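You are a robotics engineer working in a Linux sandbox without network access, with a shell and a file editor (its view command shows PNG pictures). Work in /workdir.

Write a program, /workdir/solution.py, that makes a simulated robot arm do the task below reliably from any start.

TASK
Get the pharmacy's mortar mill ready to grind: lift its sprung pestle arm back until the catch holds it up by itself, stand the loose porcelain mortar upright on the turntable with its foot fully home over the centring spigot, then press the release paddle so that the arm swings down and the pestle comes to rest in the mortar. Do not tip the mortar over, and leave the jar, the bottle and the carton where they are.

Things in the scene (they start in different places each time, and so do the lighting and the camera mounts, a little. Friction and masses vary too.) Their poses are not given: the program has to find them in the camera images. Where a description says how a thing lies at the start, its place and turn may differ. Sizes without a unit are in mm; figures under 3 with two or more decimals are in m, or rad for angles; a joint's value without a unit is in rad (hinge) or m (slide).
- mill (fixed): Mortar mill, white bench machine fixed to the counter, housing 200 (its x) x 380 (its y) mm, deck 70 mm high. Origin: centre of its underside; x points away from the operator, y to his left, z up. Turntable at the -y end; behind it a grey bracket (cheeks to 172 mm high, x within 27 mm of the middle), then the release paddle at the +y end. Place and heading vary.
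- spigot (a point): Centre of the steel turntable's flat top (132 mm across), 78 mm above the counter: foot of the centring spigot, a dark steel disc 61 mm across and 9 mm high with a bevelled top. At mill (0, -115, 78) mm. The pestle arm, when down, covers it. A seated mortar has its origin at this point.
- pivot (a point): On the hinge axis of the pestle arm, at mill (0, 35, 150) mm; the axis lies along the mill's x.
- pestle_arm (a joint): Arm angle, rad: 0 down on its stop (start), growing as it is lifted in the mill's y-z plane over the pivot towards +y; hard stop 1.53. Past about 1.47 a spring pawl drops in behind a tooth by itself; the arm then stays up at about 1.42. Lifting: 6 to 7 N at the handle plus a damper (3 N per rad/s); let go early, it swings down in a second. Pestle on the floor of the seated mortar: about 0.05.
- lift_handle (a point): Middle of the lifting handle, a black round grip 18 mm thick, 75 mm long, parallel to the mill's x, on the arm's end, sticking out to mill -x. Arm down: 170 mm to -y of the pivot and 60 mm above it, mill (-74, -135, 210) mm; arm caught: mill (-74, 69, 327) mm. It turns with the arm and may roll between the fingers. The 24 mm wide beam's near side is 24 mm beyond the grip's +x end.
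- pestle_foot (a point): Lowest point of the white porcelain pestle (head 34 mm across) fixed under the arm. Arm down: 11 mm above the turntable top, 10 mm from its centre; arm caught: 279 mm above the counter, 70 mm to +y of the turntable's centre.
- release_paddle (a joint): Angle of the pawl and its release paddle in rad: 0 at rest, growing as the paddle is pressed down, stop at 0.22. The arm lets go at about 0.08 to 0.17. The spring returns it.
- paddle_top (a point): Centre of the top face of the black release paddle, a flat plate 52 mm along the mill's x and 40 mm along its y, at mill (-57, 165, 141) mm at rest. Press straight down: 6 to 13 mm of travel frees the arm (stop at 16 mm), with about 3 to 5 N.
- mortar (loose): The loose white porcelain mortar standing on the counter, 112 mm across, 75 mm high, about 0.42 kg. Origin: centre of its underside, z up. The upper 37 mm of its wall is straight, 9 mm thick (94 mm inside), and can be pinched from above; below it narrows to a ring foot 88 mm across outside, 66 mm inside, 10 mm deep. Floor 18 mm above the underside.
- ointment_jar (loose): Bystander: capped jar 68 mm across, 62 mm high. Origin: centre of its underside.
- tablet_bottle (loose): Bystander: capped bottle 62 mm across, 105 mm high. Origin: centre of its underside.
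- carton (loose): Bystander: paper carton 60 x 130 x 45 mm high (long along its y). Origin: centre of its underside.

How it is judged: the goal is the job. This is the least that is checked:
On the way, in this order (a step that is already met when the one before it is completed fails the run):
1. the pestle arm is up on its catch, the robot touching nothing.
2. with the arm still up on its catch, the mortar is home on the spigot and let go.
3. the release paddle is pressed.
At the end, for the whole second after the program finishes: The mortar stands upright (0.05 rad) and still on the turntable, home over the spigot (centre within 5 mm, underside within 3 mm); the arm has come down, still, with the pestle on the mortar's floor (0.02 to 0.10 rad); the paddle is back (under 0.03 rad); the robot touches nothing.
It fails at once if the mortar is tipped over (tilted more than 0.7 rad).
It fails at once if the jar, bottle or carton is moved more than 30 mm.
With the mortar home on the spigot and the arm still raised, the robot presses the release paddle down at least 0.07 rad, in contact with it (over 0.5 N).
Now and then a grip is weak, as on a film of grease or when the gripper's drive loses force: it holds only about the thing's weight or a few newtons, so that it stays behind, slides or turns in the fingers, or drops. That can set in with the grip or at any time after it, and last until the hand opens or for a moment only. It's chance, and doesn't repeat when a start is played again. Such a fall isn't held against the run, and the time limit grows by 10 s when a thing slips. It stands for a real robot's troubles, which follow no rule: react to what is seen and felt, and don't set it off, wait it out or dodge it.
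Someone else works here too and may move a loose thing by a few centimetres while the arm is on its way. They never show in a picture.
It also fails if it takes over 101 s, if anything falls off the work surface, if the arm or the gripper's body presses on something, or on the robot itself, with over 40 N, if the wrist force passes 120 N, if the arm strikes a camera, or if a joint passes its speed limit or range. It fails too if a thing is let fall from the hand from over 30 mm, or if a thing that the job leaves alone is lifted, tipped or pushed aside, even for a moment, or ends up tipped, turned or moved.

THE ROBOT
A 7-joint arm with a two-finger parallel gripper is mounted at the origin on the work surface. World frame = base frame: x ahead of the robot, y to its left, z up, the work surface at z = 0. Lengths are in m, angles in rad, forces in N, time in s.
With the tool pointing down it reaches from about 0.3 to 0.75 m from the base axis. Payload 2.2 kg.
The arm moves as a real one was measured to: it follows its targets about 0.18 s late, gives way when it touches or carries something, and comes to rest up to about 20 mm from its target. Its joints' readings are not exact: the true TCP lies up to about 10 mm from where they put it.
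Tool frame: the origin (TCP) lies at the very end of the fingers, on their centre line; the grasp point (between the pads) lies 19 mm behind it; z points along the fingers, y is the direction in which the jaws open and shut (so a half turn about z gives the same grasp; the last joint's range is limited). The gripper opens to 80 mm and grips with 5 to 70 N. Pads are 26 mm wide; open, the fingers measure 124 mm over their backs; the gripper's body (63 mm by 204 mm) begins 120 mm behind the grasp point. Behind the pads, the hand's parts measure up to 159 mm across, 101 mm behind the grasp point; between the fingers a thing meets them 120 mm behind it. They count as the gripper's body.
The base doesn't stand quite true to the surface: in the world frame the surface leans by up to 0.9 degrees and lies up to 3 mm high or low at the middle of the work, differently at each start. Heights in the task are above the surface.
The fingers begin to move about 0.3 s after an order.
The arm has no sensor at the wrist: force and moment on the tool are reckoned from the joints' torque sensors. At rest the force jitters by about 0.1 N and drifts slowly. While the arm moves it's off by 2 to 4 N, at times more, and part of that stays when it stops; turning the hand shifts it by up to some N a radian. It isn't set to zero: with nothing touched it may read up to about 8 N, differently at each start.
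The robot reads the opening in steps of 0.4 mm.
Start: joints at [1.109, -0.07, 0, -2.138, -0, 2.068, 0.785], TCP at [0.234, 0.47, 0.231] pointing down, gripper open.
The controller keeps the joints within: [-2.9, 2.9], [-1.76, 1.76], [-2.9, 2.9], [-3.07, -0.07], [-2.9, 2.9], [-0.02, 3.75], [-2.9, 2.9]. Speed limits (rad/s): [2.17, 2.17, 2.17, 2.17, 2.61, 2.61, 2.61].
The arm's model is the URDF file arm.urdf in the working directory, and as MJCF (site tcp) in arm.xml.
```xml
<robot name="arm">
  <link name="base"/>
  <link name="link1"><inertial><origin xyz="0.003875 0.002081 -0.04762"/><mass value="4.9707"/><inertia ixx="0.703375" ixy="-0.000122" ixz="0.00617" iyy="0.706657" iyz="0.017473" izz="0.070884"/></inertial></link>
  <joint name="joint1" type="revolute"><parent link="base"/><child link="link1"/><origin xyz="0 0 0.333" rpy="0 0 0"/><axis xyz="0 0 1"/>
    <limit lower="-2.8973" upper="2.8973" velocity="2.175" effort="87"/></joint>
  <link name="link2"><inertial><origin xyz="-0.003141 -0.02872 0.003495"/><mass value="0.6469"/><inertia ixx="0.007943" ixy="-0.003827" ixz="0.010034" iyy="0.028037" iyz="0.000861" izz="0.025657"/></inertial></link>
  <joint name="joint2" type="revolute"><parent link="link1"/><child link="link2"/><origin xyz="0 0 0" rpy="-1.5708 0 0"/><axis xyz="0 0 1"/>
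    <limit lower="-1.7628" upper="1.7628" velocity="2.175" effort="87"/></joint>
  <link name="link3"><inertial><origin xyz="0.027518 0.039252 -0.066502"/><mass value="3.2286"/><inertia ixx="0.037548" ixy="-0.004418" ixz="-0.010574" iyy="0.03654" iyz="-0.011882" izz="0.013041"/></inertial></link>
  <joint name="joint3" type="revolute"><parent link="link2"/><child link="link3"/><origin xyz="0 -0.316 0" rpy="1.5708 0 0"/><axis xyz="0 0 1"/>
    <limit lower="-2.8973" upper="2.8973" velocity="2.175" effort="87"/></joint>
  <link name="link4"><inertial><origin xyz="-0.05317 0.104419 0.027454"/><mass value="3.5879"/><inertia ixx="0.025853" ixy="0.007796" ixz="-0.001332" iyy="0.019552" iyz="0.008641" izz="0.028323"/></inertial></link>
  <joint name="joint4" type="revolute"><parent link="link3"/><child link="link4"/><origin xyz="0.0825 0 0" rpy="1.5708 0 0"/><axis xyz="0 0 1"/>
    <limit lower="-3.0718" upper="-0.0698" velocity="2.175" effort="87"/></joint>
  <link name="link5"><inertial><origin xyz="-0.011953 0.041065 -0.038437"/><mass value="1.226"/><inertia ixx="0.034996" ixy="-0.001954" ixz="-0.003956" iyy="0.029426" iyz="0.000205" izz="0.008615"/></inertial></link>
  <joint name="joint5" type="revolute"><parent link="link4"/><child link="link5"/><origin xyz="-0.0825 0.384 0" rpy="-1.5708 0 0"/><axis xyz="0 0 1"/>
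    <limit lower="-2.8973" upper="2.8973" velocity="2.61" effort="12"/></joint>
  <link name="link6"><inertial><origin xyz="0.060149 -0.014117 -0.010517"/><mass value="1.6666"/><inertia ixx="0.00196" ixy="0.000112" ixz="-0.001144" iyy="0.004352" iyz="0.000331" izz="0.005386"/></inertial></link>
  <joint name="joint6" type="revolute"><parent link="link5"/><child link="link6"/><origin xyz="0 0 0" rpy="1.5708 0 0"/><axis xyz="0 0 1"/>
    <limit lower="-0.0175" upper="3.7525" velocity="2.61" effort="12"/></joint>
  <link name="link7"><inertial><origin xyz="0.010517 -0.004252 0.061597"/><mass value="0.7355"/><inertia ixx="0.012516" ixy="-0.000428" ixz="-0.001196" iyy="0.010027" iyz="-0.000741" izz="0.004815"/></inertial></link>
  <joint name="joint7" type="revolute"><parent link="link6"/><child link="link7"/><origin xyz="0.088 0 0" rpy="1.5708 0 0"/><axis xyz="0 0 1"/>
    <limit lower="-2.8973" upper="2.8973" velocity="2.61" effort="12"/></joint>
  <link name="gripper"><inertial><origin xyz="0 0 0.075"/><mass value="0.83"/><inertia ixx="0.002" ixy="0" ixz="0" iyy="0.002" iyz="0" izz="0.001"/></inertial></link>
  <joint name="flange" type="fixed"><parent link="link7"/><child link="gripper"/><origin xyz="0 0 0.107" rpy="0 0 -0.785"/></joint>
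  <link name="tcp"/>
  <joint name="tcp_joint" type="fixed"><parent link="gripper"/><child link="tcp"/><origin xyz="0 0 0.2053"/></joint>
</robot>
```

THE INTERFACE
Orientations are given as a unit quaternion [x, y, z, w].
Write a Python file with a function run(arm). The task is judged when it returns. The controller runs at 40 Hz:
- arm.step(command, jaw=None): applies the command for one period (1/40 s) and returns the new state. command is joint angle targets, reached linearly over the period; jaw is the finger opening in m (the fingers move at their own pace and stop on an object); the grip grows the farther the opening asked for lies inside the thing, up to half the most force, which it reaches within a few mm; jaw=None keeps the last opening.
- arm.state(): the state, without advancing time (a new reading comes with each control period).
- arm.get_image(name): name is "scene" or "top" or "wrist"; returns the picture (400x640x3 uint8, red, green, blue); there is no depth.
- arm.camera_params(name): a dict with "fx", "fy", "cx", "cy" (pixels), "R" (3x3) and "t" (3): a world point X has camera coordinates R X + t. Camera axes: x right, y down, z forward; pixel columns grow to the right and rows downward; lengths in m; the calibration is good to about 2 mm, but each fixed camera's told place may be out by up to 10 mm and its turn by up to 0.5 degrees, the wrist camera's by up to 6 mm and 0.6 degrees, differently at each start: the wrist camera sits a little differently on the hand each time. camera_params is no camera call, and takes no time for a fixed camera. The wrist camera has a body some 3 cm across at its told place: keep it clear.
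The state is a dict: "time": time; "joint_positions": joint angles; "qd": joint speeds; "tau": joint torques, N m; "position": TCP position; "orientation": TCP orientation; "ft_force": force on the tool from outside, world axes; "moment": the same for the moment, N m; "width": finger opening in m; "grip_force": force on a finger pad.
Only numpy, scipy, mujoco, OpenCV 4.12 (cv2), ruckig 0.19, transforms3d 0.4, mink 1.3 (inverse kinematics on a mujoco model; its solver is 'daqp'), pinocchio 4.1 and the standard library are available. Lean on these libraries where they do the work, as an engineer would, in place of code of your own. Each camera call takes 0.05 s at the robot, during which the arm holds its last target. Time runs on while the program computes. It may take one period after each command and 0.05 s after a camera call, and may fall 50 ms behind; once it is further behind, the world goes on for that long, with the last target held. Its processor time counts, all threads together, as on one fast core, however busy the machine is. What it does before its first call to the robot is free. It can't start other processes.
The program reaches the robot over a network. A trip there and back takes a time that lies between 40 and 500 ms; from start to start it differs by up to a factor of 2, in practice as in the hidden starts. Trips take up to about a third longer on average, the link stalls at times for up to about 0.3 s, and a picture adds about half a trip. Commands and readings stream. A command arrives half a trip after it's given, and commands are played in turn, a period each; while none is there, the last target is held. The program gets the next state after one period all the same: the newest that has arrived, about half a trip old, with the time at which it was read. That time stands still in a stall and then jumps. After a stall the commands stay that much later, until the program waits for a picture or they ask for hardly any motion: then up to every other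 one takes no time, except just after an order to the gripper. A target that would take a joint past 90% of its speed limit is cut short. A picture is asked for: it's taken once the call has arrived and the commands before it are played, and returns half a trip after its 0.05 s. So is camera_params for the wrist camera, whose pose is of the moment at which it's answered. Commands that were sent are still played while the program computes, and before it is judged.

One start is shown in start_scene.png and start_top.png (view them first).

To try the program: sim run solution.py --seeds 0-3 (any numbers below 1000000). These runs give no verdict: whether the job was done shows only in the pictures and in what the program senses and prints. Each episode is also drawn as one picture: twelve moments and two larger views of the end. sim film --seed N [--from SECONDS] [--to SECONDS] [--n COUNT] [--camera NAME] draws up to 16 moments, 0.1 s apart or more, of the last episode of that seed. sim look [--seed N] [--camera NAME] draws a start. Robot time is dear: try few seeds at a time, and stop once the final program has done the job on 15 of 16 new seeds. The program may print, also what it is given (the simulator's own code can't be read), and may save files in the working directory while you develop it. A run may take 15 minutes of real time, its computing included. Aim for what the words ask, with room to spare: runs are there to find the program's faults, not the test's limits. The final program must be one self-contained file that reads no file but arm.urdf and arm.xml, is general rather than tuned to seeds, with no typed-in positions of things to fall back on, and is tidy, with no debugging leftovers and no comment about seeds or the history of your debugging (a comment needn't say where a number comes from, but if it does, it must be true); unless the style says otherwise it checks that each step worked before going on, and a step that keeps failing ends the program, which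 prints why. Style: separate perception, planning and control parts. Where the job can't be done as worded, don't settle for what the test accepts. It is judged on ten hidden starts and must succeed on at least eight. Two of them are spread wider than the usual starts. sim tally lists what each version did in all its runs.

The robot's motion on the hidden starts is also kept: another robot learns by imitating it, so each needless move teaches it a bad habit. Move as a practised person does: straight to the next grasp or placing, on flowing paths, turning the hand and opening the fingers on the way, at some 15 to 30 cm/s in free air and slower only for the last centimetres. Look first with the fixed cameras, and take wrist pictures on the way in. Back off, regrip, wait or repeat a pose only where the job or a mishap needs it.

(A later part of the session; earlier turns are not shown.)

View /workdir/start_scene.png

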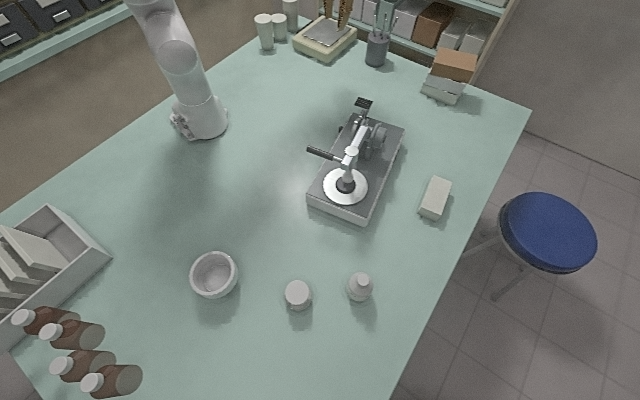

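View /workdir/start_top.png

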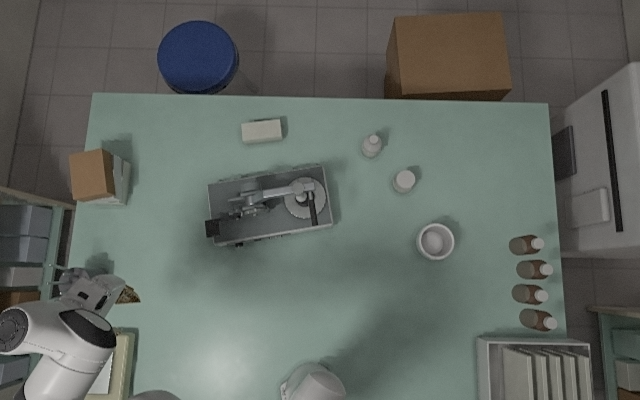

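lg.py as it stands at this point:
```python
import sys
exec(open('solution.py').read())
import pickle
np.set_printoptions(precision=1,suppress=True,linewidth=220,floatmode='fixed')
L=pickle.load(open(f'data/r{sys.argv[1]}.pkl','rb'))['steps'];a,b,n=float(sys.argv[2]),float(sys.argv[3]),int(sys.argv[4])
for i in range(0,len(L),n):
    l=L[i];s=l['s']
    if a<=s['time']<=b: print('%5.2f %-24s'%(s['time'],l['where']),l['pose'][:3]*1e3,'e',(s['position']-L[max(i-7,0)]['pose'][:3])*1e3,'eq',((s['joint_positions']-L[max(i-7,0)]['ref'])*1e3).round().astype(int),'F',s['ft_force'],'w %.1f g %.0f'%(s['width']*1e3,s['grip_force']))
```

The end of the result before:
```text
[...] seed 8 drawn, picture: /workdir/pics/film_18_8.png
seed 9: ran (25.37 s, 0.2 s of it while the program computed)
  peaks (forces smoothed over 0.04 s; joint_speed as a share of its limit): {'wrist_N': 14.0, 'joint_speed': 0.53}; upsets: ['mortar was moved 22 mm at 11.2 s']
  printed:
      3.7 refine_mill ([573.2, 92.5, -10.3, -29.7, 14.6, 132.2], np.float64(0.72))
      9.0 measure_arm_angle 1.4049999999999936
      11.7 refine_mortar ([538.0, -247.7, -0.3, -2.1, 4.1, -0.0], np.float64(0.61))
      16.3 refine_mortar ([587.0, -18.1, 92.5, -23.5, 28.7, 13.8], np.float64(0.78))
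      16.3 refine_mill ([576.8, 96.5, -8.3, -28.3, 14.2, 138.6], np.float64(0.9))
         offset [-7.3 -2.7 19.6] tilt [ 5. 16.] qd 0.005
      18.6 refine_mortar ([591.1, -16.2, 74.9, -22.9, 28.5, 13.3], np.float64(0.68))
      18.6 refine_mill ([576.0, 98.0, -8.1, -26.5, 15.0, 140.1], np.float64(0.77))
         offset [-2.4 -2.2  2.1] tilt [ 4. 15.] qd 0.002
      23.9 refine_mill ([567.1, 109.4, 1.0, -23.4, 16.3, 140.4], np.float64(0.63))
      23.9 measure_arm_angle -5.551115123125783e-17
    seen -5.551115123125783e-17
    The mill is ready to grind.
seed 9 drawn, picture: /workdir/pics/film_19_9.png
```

```bash
cd /workdir; python lg.py 8 20.5 31 4; python lg.py 2 18 23 4; sim film --seed 8 --from 21 --to 26 --n 12
```

View /workdir/pics/film_18_8.png

```text
20.82 go_to_paddle:838         [518.8  60.9 112.8] e [0.6 0.2 1.1] eq [ 1 -2 -1  0  0  1  1] F [0.5 7.9 3.1] w 34.1 g 0
20.94 go_to_paddle:838         [518.7  60.9 115.4] e [0.6 0.2 1.1] eq [ 1 -2 -1  0  0  1  1] F [0.6 8.0 3.2] w 34.1 g 0
21.04 go_to_paddle:838         [518.4  61.0 124.7] e [0.6 0.2 0.7] eq [ 1 -1 -1  0  0  2  1] F [0.5 7.9 3.1] w 34.1 g 0
21.13 go_to_paddle:838         [516.8  61.8 141.9] e [ 1.1  0.2 -2.3] eq [ 1  4 -1 -2 -1 11  1] F [0.4 7.6 1.7] w 34.1 g 0
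21.23 go_to_paddle:838         [511.3  64.4 166.2] e [ 2.4 -0.2 -5.2] eq [ 0 12 -1 -2 -2 18  2] F [0.9 7.8 0.6] w 34.1 g 0
21.33 go_to_paddle:838         [499.9  70.2 192.5] e [ 4.3 -1.6 -5.8] eq [-4 16 -1  1  0 21  0] F [1.7 8.3 1.6] w 34.1 g 0
21.43 go_to_paddle:838         [482.8  79.7 215.1] e [ 7.2 -4.2 -5.5] eq [-11  19  -1   5   2  24  -8] F [2.5 7.9 2.4] w 34.1 g 0
21.52 go_to_paddle:838         [461.9  92.6 232.3] e [11.9 -6.6 -6.8] eq [-19  29  -1  11   6  32 -21] F [2.5 6.0 0.3] w 34.1 g 0
21.63 go_to_paddle:838         [439.4 108.3 244.3] e [11.8 -5.0  4.1] eq [-15  12  -1  19   2  12 -19] F [1.5 7.3 4.2] w 34.1 g 0
21.72 go_to_paddle:840         [417.3 126.9 252.3] e [15.5 -6.6  4.9] eq [-23  17  -1  24   4  17 -30] F [0.8 7.4 5.4] w 34.1 g 0
21.83 go_to_paddle:840         [397.1 148.5 257.5] e [10.1 -3.9  7.8] eq [-15  -1   0  14   0  10 -24] F [0.8 8.5 3.3] w 34.1 g 0
21.93 go_to_paddle:840         [380.9 173.4 260.8] e [ 8.4 -4.8  6.4] eq [-19  -5   1   7   0  11 -28] F [0.1 6.1 3.9] w 34.1 g 0
22.04 go_to_paddle:840         [369.7 201.1 261.9] e [ 4.9 -4.7  4.1] eq [-16 -11   1  -3  -1  10 -26] F [-0.0  6.8  3.0] w 34.1 g 0
22.12 go_to_paddle:840         [364.5 230.6 260.6] e [  6.4 -12.8   1.0] eq [-40 -21   1 -20   6  23 -52] F [-1.2  6.1  3.6] w 32.7 g 0
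22.23 go_to_paddle:840         [366.4 260.2 256.7] e [ -0.2 -10.7  -1.2] eq [-24 -28   1 -31   3  16 -35] F [-1.5  7.5  3.9] w 23.2 g 0
22.32 go_to_paddle:840         [376.4 287.6 250.1] e [ -1.9 -16.2  -2.1] eq [-34 -43   1 -48   8  20 -43] F [-0.3  8.0  1.8] w 15.1 g 0
22.43 go_to_paddle:840         [394.0 309.9 241.0] e [ -4.7 -11.6  -6.1] eq [ 376  -11 -374  -39  -47    4   25] F [ 0.9 11.6  2.1] w 3.5 g 0
22.53 go_to_paddle:840         [415.8 326.5 229.0] e [-10.8 -18.4  -7.7] eq [ 952   29 -940  -59  -73    1   46] F [ 1.2 11.1  0.4] w 0.4 g 0
22.62 go_to_paddle:840         [438.0 338.3 212.9] e [-22.5 -31.3  -0.6] eq [1361 1573 -456  -48 -720  662 1380] F [ 1.9 10.3  0.2] w 0.4 g 0
22.73 go_to_paddle:840         [453.7 344.7 195.7] e [-34.1 -50.4  26.3] eq [ 1628  1594  -706  -303 -1366   653   893] F [ 0.6 10.3 -4.1] w 0.4 g 0
22.83 go_to_paddle:840         [462.2 347.6 180.9] e [-42.3 -70.4  94.6] eq [ 1494  1515  -654  -312 -1278   578   785] F [ 3.6  9.4 -2.2] w 0.4 g 0
22.94 go_to_paddle:840         [466.2 348.8 169.2] e [-50.7 -88.8 199.2] eq [ 1297  1361  -616  -260 -1115   458   637] F [6.7 4.4 4.9] w 0.4 g 0
23.03 go_to_paddle:840         [467.9 349.3 160.5] e [-71.6 -89.1 283.2] eq [1124 1206 -590 -205 -959  347  523] F [5.0 1.9 6.3] w 0.4 g 0
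23.14 go_to_paddle:840         [468.5 349.5 154.2] e [-106.0  -56.2  346.7] eq [ 935 1014 -531 -144 -773  243  426] F [ 0.8  2.4 10.0] w 0.4 g 0
23.22 go_to_paddle:840         [468.6 349.5 150.4] e [-130.2  -14.5  363.3] eq [ 814  880 -475 -105 -647  181  375] F [-1.0  2.7 10.9] w 0.4 g 0
23.34 go_to_paddle:840         [468.7 349.5 149.1] e [-156.6   73.1  322.3] eq [ 629  663 -327  -51 -433  112  297] F [-3.0  9.1  9.3] w 0.4 g 0
23.43 release_arm:846          [468.7 349.5 149.0] e [-158.5  125.2  254.3] eq [ 507  517 -212  -15 -288   78  241] F [-4.8 11.6 10.1] w 0.4 g 0
23.52 release_arm:846          [468.7 349.5 148.1] e [-138.3  156.5  137.2] eq [ 351  334  -68   24 -113   46  165] F [-6.6 18.3  1.9] w 0.4 g 0
23.63 release_arm:846          [468.7 349.4 144.0] e [-69.5 107.3  12.3] eq [162 113  41  53  -9  37 108] F [ 0.3 14.3 -5.5] w 0.4 g 0
23.72 release_arm:846          [468.8 349.3 138.5] e [-12.7  36.8 -50.2] eq [ 24 -35  71  68  38  34  52] F [ 5.9  7.0 -6.3] w 0.4 g 0
23.82 release_arm:847          [468.8 349.3 137.5] e [  4.3  15.7 -58.8] eq [-68 -80  34 105 102 -34  32] F [ 1.0 18.4 -0.3] w 0.4 g 3
23.94 release_arm:847          [468.8 349.3 137.5] e [  2.1  18.3 -47.5] eq [-63 -58  26  93  98 -40  29] F [ 3.4 13.1  1.1] w 0.4 g 3
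24.04 release_arm:847          [468.8 349.3 137.5] e [  1.0  18.3 -47.5] eq [-52 -58  30  81  96 -32  29] F [ 3.2 12.2  1.2] w 0.4 g 3
24.14 release_arm:849          [468.8 349.3 137.5] e [ -0.8  17.7 -48.1] eq [-46 -58  32  76  91 -30  29] F [ 3.7 12.2  1.8] w 0.4 g 2
24.23 release_arm:849          [468.8 349.3 139.1] e [ -1.5  17.5 -48.5] eq [-44 -58  34  75  90 -30  29] F [ 3.2 12.7  2.1] w 0.4 g 3
24.34 release_arm:849          [468.7 349.4 145.9] e [ -1.5  17.3 -48.6] eq [-44 -58  34  74  89 -29  29] F [ 3.0 13.3  2.2] w 0.4 g 3
24.44 release_arm:849          [468.6 349.6 156.2] e [ -1.2  17.4 -50.2] eq [-42 -58  38  72  89 -24  28] F [ 2.6 13.3 -2.4] w 0.4 g 3
24.53 release_arm:849          [468.5 349.8 165.2] e [ -2.5  17.7 -55.3] eq [-35 -58  49  65  90 -16  20] F [ 2.4 14.8 -4.7] w 0.4 g 4
24.64 release_arm:849          [468.5 349.9 168.8] e [ -5.2  19.1 -57.1] eq [-28 -58  53  63  87 -17  16] F [ 0.9 15.6 -4.9] w 0.4 g 5
24.74 release_arm:851          [468.5 349.9 169.0] e [ -7.1  20.6 -56.3] eq [-24 -58  51  65  83 -21  16] F [ 0.6 15.8 -4.4] w 0.4 g 4
24.82 release_arm:851          [468.5 349.9 169.0] e [ -7.9  21.3 -54.7] eq [-24 -58  48  67  81 -24  16] F [ 1.0 15.1 -3.3] w 0.4 g 4
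24.93 release_arm:851          [468.5 349.9 169.0] e [ -7.9  21.2 -54.2] eq [-24 -58  47  69  79 -24  15] F [ 1.0 16.1 -4.8] w 0.4 g 5
25.02 release_arm:851          [468.5 349.9 169.0] e [ -7.6  21.1 -53.0] eq [-24 -58  45  68  78 -24  15] F [ 0.4 18.6 -7.8] w 0.4 g 6
25.12 release_arm:851          [468.5 349.9 169.0] e [ -7.3  21.9 -48.4] eq [-23 -51  41  65  77 -25  15] F [-0.7 20.0 -9.2] w 0.4 g 7
25.46 release_arm:846          [468.5 349.9 169.0] e [ -5.3  15.8 -15.7] eq [-11  -1  18  36  33 -17  12] F [ 0.6 11.5  0.7] w 0.4 g 0
25.56 release_arm:846          [468.5 349.8 168.1] e [-1.2 -5.6  1.4] eq [-11   1  -1  12 -15 -16 -10] F [0.1 5.9 3.4] w 0.4 g 0
25.65 release_arm:846          [468.5 349.8 167.2] e [  0.4 -14.4   7.2] eq [-13   4  -8  -3 -26 -16 -21] F [1.9 5.8 2.8] w 0.4 g 0
25.75 release_arm:847          [468.5 349.8 167.2] e [  0.5 -17.0   7.2] eq [-15   4  -9  -7 -26 -19 -23] F [0.9 7.2 2.2] w 0.4 g 0
25.86 release_arm:847          [468.5 349.8 167.2] e [  0.2 -17.5   3.3] eq [-16   4  -1  -7 -26 -17 -23] F [1.5 7.8 1.1] w 0.4 g 0
25.96 release_arm:847          [468.5 349.8 167.2] e [ -0.1 -17.8   0.8] eq [-16   4   5  -7 -26 -16 -23] F [1.8 7.9 1.7] w 0.4 g 0
26.06 release_arm:849          [468.5 349.8 167.6] e [ -0.2 -17.9   0.2] eq [-16   4   6  -7 -26 -15 -23] F [1.1 7.6 2.2] w 0.4 g 0
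26.06 release_arm:849          [468.5 349.9 168.9] e [ -0.2 -17.9   0.2] eq [-16   4   6  -7 -26 -15 -23] F [1.1 7.6 2.2] w 0.4 g 0
26.24 release_arm:851          [468.5 349.9 169.0] e [ -0.1 -17.9  -0.5] eq [-15   4   7  -7 -26 -14 -23] F [1.1 7.6 2.2] w 0.4 g 0
26.34 release_arm:851          [468.5 349.9 169.0] e [ -0.1 -17.9  -1.6] eq [-14   4  10  -9 -26 -11 -22] F [1.3 7.7 2.2] w 0.4 g 0
26.47 release_arm:851          [468.5 349.9 169.0] e [  0.3 -17.8  -0.3] eq [-14   4   7  -9 -26 -11 -22] F [1.3 7.6 1.7] w 0.4 g 0
26.55 release_arm:851          [468.5 349.9 169.0] e [  0.9 -17.0   2.0] eq [-14   4   3  -7 -27 -11 -22] F [1.0 7.9 1.9] w 0.4 g 0
26.66 release_arm:851          [468.5 349.9 169.0] e [  1.2 -15.4   3.6] eq [-14   4   0  -3 -27 -11 -22] F [1.1 7.6 1.5] w 0.4 g 0
27.11 release_arm:846          [468.5 349.9 169.0] e [-0.8 -3.8  1.6] eq [ -4  -7  -5   9 -13  -9  -3] F [0.2 7.5 1.8] w 0.4 g 0
27.22 release_arm:846          [468.5 349.8 168.1] e [-1.0 -2.6  1.0] eq [ -2  -9  -5   9 -12  -8  -1] F [0.5 8.1 1.6] w 0.4 g 0
27.31 release_arm:846          [468.5 349.8 164.0] e [-1.0 -2.4  0.9] eq [ -2 -10  -5   9 -11  -8  -1] F [0.6 8.0 1.6] w 0.4 g 0
27.40 release_arm:846          [468.6 349.7 157.4] e [-1.0 -2.1  1.3] eq [ -4 -12  -8  11  -9 -11  -2] F [0.5 7.9 2.4] w 0.4 g 0
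27.52 release_arm:846          [468.7 349.5 150.4] e [-0.5 -2.3  1.5] eq [ -9 -15 -12  16  -6 -17  -2] F [1.5 8.8 3.0] w 0.4 g 0
27.62 release_arm:846          [468.7 349.4 143.4] e [ 1.3 -3.8 -0.1] eq [-13 -17 -10  17  -4 -16  -4] F [1.7 8.1 2.1] w 0.4 g 0
27.70 release_arm:846          [468.8 349.3 136.4] e [ 2.0 -4.3  1.1] eq [-17 -18 -14  19  -2 -20  -6] F [0.0 9.9 5.7] w 0.4 g 2
27.82 release_arm:846          [468.9 349.1 129.4] e [ 1.7 -3.1  2.8] eq [-16 -18 -18  19   0 -22  -6] F [1.1 8.6 2.8] w 0.4 g 0
27.92 release_arm:846          [468.9 349.0 122.4] e [ 1.8 -3.1  3.0] eq [-14 -18 -18  17  -1 -21  -6] F [0.5 8.8 5.6] w 0.4 g 1
28.01 release_arm:846          [469.0 348.9 115.8] e [ 2.0 -2.6  5.6] eq [-14 -19 -23  18  -1 -23  -6] F [-2.9  9.7 17.9] w 0.4 g 9
28.12 release_arm:846          [469.0 348.8 111.8] e [ 1.8 -2.6 12.8] eq [-12 -19 -37  14  -2 -29 -10] F [-2.1  9.4 15.5] w 0.4 g 7
28.22 release_arm:846          [469.1 348.8 111.0] e [ 1.7 -2.2 18.6] eq [-10 -19 -48  11  -4 -34 -13] F [-2.8  7.9 18.7] w 0.4 g 8
28.31 release_arm:846          [469.1 348.8 111.0] e [ 1.6 -2.3 21.6] eq [ -8 -19 -53   7  -4 -35 -15] F [-2.7  8.9 18.4] w 0.4 g 8
28.40 release_arm:847          [469.1 348.8 111.0] e [ 1.6 -2.3 22.1] eq [ -6 -19 -54   5  -5 -34 -15] F [-2.8  9.0 18.0] w 0.4 g 8
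28.50 release_arm:847          [469.1 348.8 111.0] e [ 1.6 -2.3 22.1] eq [ -6 -19 -54   5  -5 -34 -15] F [-2.8  9.0 18.8] w 0.4 g 8
28.62 release_arm:847          [469.1 348.8 111.0] e [ 1.6 -2.3 22.0] eq [ -6 -19 -54   5  -5 -34 -14] F [-2.8  8.8 19.2] w 0.4 g 8
28.72 release_arm:849          [469.1 348.8 111.3] e [ 1.6 -2.3 22.0] eq [ -6 -19 -54   5  -5 -34 -14] F [-2.9  8.9 19.3] w 0.4 g 8
28.82 release_arm:849          [469.0 348.9 115.3] e [ 1.6 -2.3 22.0] eq [ -6 -19 -54   5  -5 -34 -14] F [-2.9  8.9 19.3] w 0.4 g 8
28.91 release_arm:849          [468.9 349.1 126.1] e [ 1.7 -2.3 21.3] eq [ -5 -19 -52   5  -4 -32 -14] F [-3.1  8.8 18.3] w 0.4 g 8
29.02 release_arm:849          [468.7 349.3 140.7] e [ 1.7 -2.3 16.6] eq [ -1 -19 -42   0  -3 -22 -10] F [-1.6  7.8 11.1] w 0.4 g 4
29.12 release_arm:849          [468.6 349.6 155.1] e [ 1.5 -2.7  6.2] eq [  6 -19 -19  -7  -2  -2  -3] F [0.4 8.0 4.0] w 0.4 g 1
29.22 release_arm:849          [468.5 349.8 165.4] e [ 1.5 -2.9 -1.9] eq [  9 -19  -1  -9  -3  11   4] F [0.5 7.3 2.3] w 0.4 g 1
29.32 release_arm:849          [468.5 349.9 168.8] e [ 1.5 -3.6 -4.0] eq [  8 -19   3  -7  -5  12   6] F [1.1 7.4 2.3] w 0.4 g 0
29.42 release_arm:851          [468.5 349.9 169.0] e [ 1.1 -3.5 -1.9] eq [  2 -19  -3  -1  -5   3   5] F [1.9 7.7 0.9] w 0.4 g 0
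29.52 release_arm:851          [468.5 349.9 169.0] e [ 1.3 -2.9  0.6] eq [ -3 -19 -10   6  -5  -4   4] F [0.8 7.7 1.5] w 0.4 g 0
29.62 release_arm:851          [468.5 349.9 169.0] e [ 1.2 -2.1  0.4] eq [ -3 -19 -10   9  -5  -5   4] F [1.1 7.2 0.6] w 0.4 g 0
29.72 release_arm:851          [468.5 349.9 169.0] e [ 1.4 -2.2  0.4] eq [ -3 -19 -10   9  -5  -5   4] F [0.7 7.4 0.9] w 0.4 g 0
29.82 release_arm:851          [468.5 349.9 169.0] e [ 2.3 -3.3  0.8] eq [ -6 -18 -10   9  -5  -5   2] F [1.0 7.2 0.6] w 0.4 g 0
18.08 go_to_paddle:838         [472.0 -12.3 118.0] e [ 1.6 -0.6  2.3] eq [-2 -3  0  2  1  0  0] F [-3.3 -1.6 -5.0] w 34.1 g 0
18.18 go_to_paddle:838         [472.0 -12.3 119.6] e [ 1.6 -0.6  2.3] eq [-2 -3  0  2  1  0  0] F [-3.3 -1.6 -5.0] w 34.1 g 0
18.28 go_to_paddle:838         [471.8 -12.1 126.9] e [ 1.6 -0.6  2.2] eq [-2 -3  0  2  1  0  0] F [-3.3 -1.6 -4.8] w 34.1 g 0
18.39 go_to_paddle:838         [470.9 -11.3 142.2] e [ 1.9 -0.4  0.4] eq [-1  0  0  0  1  6  0] F [-3.3 -1.4 -6.0] w 34.1 g 0
18.48 go_to_paddle:838         [467.7  -8.0 165.0] e [ 2.4 -0.4 -2.1] eq [-1  7  0  0  0 13  0] F [-3.3 -1.0 -7.1] w 34.1 g 0
18.58 go_to_paddle:838         [460.1  -0.0 191.5] e [ 3.2 -1.4 -1.6] eq [-3  8  0  3  0 11 -2] F [-3.1 -0.0 -7.7] w 34.1 g 0
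18.68 go_to_paddle:838         [448.2  13.4 215.4] e [ 3.9 -2.2  0.9] eq [-5  4  0  5  1  7 -6] F [-0.3 -2.8 -5.5] w 34.1 g 0
18.79 go_to_paddle:838         [433.4  31.6 233.9] e [ 3.4 -1.7  7.0] eq [-3 -9  0  7  0 -3 -6] F [-0.7 -1.2 -4.1] w 34.1 g 0
18.88 go_to_paddle:838         [417.6  53.4 247.1] e [ 3.9 -2.3  7.9] eq [ -5 -11   0   6  -1   0 -10] F [-2.4 -1.1 -5.3] w 34.1 g 0
18.97 go_to_paddle:840         [402.8  77.9 255.9] e [ 6.2 -4.9  6.9] eq [-12  -7   0   7   0   7 -20] F [-3.3  0.0 -4.8] w 34.1 g 0
18.97 go_to_paddle:840         [390.6 104.6 261.7] e [ 21.9 -27.4  -5.1] eq [-82  32  -1   8  16  59 -94] F [-3.3  0.0 -4.8] w 34.1 g 0
19.18 go_to_paddle:840         [382.9 133.3 265.5] e [ 3.9 -2.4  5.2] eq [ -7 -12  -1  -1  -2   9 -21] F [-3.8  2.2 -6.1] w 34.1 g 0
19.29 go_to_paddle:840         [380.8 163.1 267.3] e [  9.1 -17.2   0.2] eq [-55 -21  -1 -23  10  40 -74] F [-1.7 -0.1 -4.8] w 34.1 g 0
19.38 go_to_paddle:840         [384.8 192.8 266.8] e [ 10.5 -40.7  -3.5] eq [  20  -54 -127  -65  -24   61  -97] F [-1.4 -2.5 -6.3] w 34.1 g 0
19.48 go_to_paddle:840         [395.5 220.6 263.7] e [  3.6 -53.7  -4.2] eq [ 347  -69 -444 -110 -110   59  -33] F [-2.8 -2.6 -6.5] w 34.1 g 0
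19.59 go_to_paddle:840         [412.8 244.2 257.9] e [ -4.9 -54.4  -2.8] eq [ 712  -33 -764 -145 -174   61   33] F [-5.3  0.2 -4.7] w 27.1 g 0
19.68 go_to_paddle:840         [436.0 260.9 249.3] e [-14.8 -64.2   1.5] eq [  988    14 -1023  -209  -198    85    46] F [-3.4 -0.2 -6.5] w 18.3 g 0
19.79 go_to_paddle:840         [462.0 270.5 238.0] e [-29.2 -72.8  13.3] eq [ 1406  1342  -742  -383 -1222   719   815] F [-2.2 -0.4 -6.1] w 7.4 g 0
19.88 go_to_paddle:840         [487.3 275.0 222.6] e [-47.6 -78.2  31.5] eq [ 1459  1366  -513  -474 -1218   801   760] F [-2.9 -1.5 -6.9] w 1.4 g 0
19.98 go_to_paddle:840         [506.1 276.3 205.0] e [-67.6 -76.4  62.0] eq [ 1348  1339  -373  -514 -1197   762   703] F [ -3.0   4.2 -11.6] w 0.4 g 0
20.09 go_to_paddle:840         [516.3 276.3 189.6] e [-87.0 -85.9 126.9] eq [ 1214  1239  -328  -506 -1097   648   594] F [-1.6 -0.9 -9.1] w 0.4 g 0
20.18 go_to_paddle:840         [521.1 276.1 177.2] e [-101.5  -89.2  202.5] eq [1069 1108 -340 -454 -961  511  474] F [-1.3 -4.4 -4.5] w 0.4 g 0
20.29 go_to_paddle:840         [523.2 276.0 168.1] e [-113.9  -67.2  276.6] eq [ 876  938 -347 -354 -768  355  358] F [-4.0 -7.7 -0.7] w 0.4 g 0
20.38 go_to_paddle:840         [524.0 275.9 161.2] e [-119.6  -22.3  310.9] eq [ 721  794 -330 -263 -600  242  289] F [-4.8 -4.8  0.6] w 0.4 g 0
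20.48 go_to_paddle:840         [524.2 275.9 157.0] e [-116.8   46.2  301.5] eq [ 565  639 -268 -166 -414  148  229] F [-5.7 -0.5  2.5] w 0.4 g 0
20.58 go_to_paddle:840         [524.2 275.9 155.3] e [-104.6  113.7  239.2] eq [ 416  479 -169  -72 -228   74  169] F [-5.9  3.6  1.2] w 0.4 g 0
20.69 go_to_paddle:840         [524.2 275.9 155.1] e [-73.5 139.1 120.5] eq [247 289 -38  13 -65  30 124] F [-6.0 12.8 -6.5] w 0.4 g 0
20.79 release_arm:846          [524.2 275.9 154.6] e [-27.5  77.2   9.4] eq [ 92  91  44  56 -14  27  83] F [  0.5   4.3 -13.2] w 0.4 g 0
20.88 release_arm:846          [524.2 275.9 151.8] e [  0.7  12.0 -57.5] eq [-15 -53  70  71  32  26  37] F [ 2.2 57.6  1.0] w 0.4 g 37
20.98 release_arm:846          [524.2 275.9 150.7] e [  3.6  17.0 -67.4] eq [-50 -87  41 100 102 -12  44] F [ -0.2  11.3 -13.9] w 0.4 g 6
21.07 release_arm:847          [524.2 275.9 150.7] e [  2.3  20.9 -54.4] eq [-43 -72  28  97  91 -18  43] F [  1.4  10.5 -12.1] w 0.4 g 5
21.18 release_arm:847          [524.2 275.9 150.7] e [  1.7  20.9 -49.2] eq [-37 -64  26  90  81 -16  42] F [ 1.0 10.9 -3.1] w 0.4 g 5
21.29 release_arm:847          [524.2 275.9 150.7] e [  1.8  20.8 -47.1] eq [-34 -61  26  87  77 -13  42] F [ 1.0 10.6 -3.4] w 0.4 g 5
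21.38 release_arm:849          [524.2 275.9 151.5] e [  1.8  20.8 -46.4] eq [-34 -59  26  86  76 -13  42] F [ 1.2 10.6 -3.6] w 0.4 g 5
21.49 release_arm:849          [524.2 275.9 156.7] e [  1.8  20.8 -46.3] eq [-34 -59  27  85  76 -13  42] F [ 1.1 10.8 -3.8] w 0.4 g 5
21.59 release_arm:849          [524.2 276.0 165.3] e [  1.8  20.8 -47.8] eq [-33 -59  30  84  76  -9  43] F [ 1.2 10.8 -4.0] w 0.4 g 5
21.68 release_arm:849          [524.2 276.0 172.6] e [  2.0  20.8 -52.3] eq [-25 -58  42  76  74   3  43] F [ 0.3  9.3 -4.2] w 0.4 g 4
21.78 release_arm:849          [524.3 276.0 175.0] e [  1.3  20.5 -54.3] eq [-19 -58  48  64  75   8  29] F [  1.2   9.6 -13.4] w 0.4 g 6
21.89 release_arm:851          [524.3 276.0 175.1] e [  0.3  21.6 -58.3] eq [-20 -58  53  61  86   5  21] F [  1.7   8.3 -15.2] w 0.4 g 6
21.99 release_arm:851          [524.3 276.0 175.1] e [  0.0  21.7 -59.9] eq [-27 -58  53  67  91  -2  20] F [  1.5   8.7 -13.3] w 0.4 g 6
22.08 release_arm:851          [524.3 276.0 175.1] e [  0.0  21.9 -60.0] eq [-29 -58  53  71  91  -4  19] F [  1.5   7.0 -12.6] w 0.4 g 5
22.19 release_arm:851          [524.3 276.0 175.1] e [  0.4  21.8 -58.0] eq [-29 -57  49  71  91  -5  19] F [ -0.2  10.7 -17.0] w 0.4 g 7
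22.29 release_arm:851          [524.3 276.0 175.1] e [  0.9  22.5 -52.7] eq [-27 -51  44  68  88  -5  19] F [  1.0  13.0 -18.3] w 0.4 g 8
picture: /workdir/pics/part_0_8.png
```

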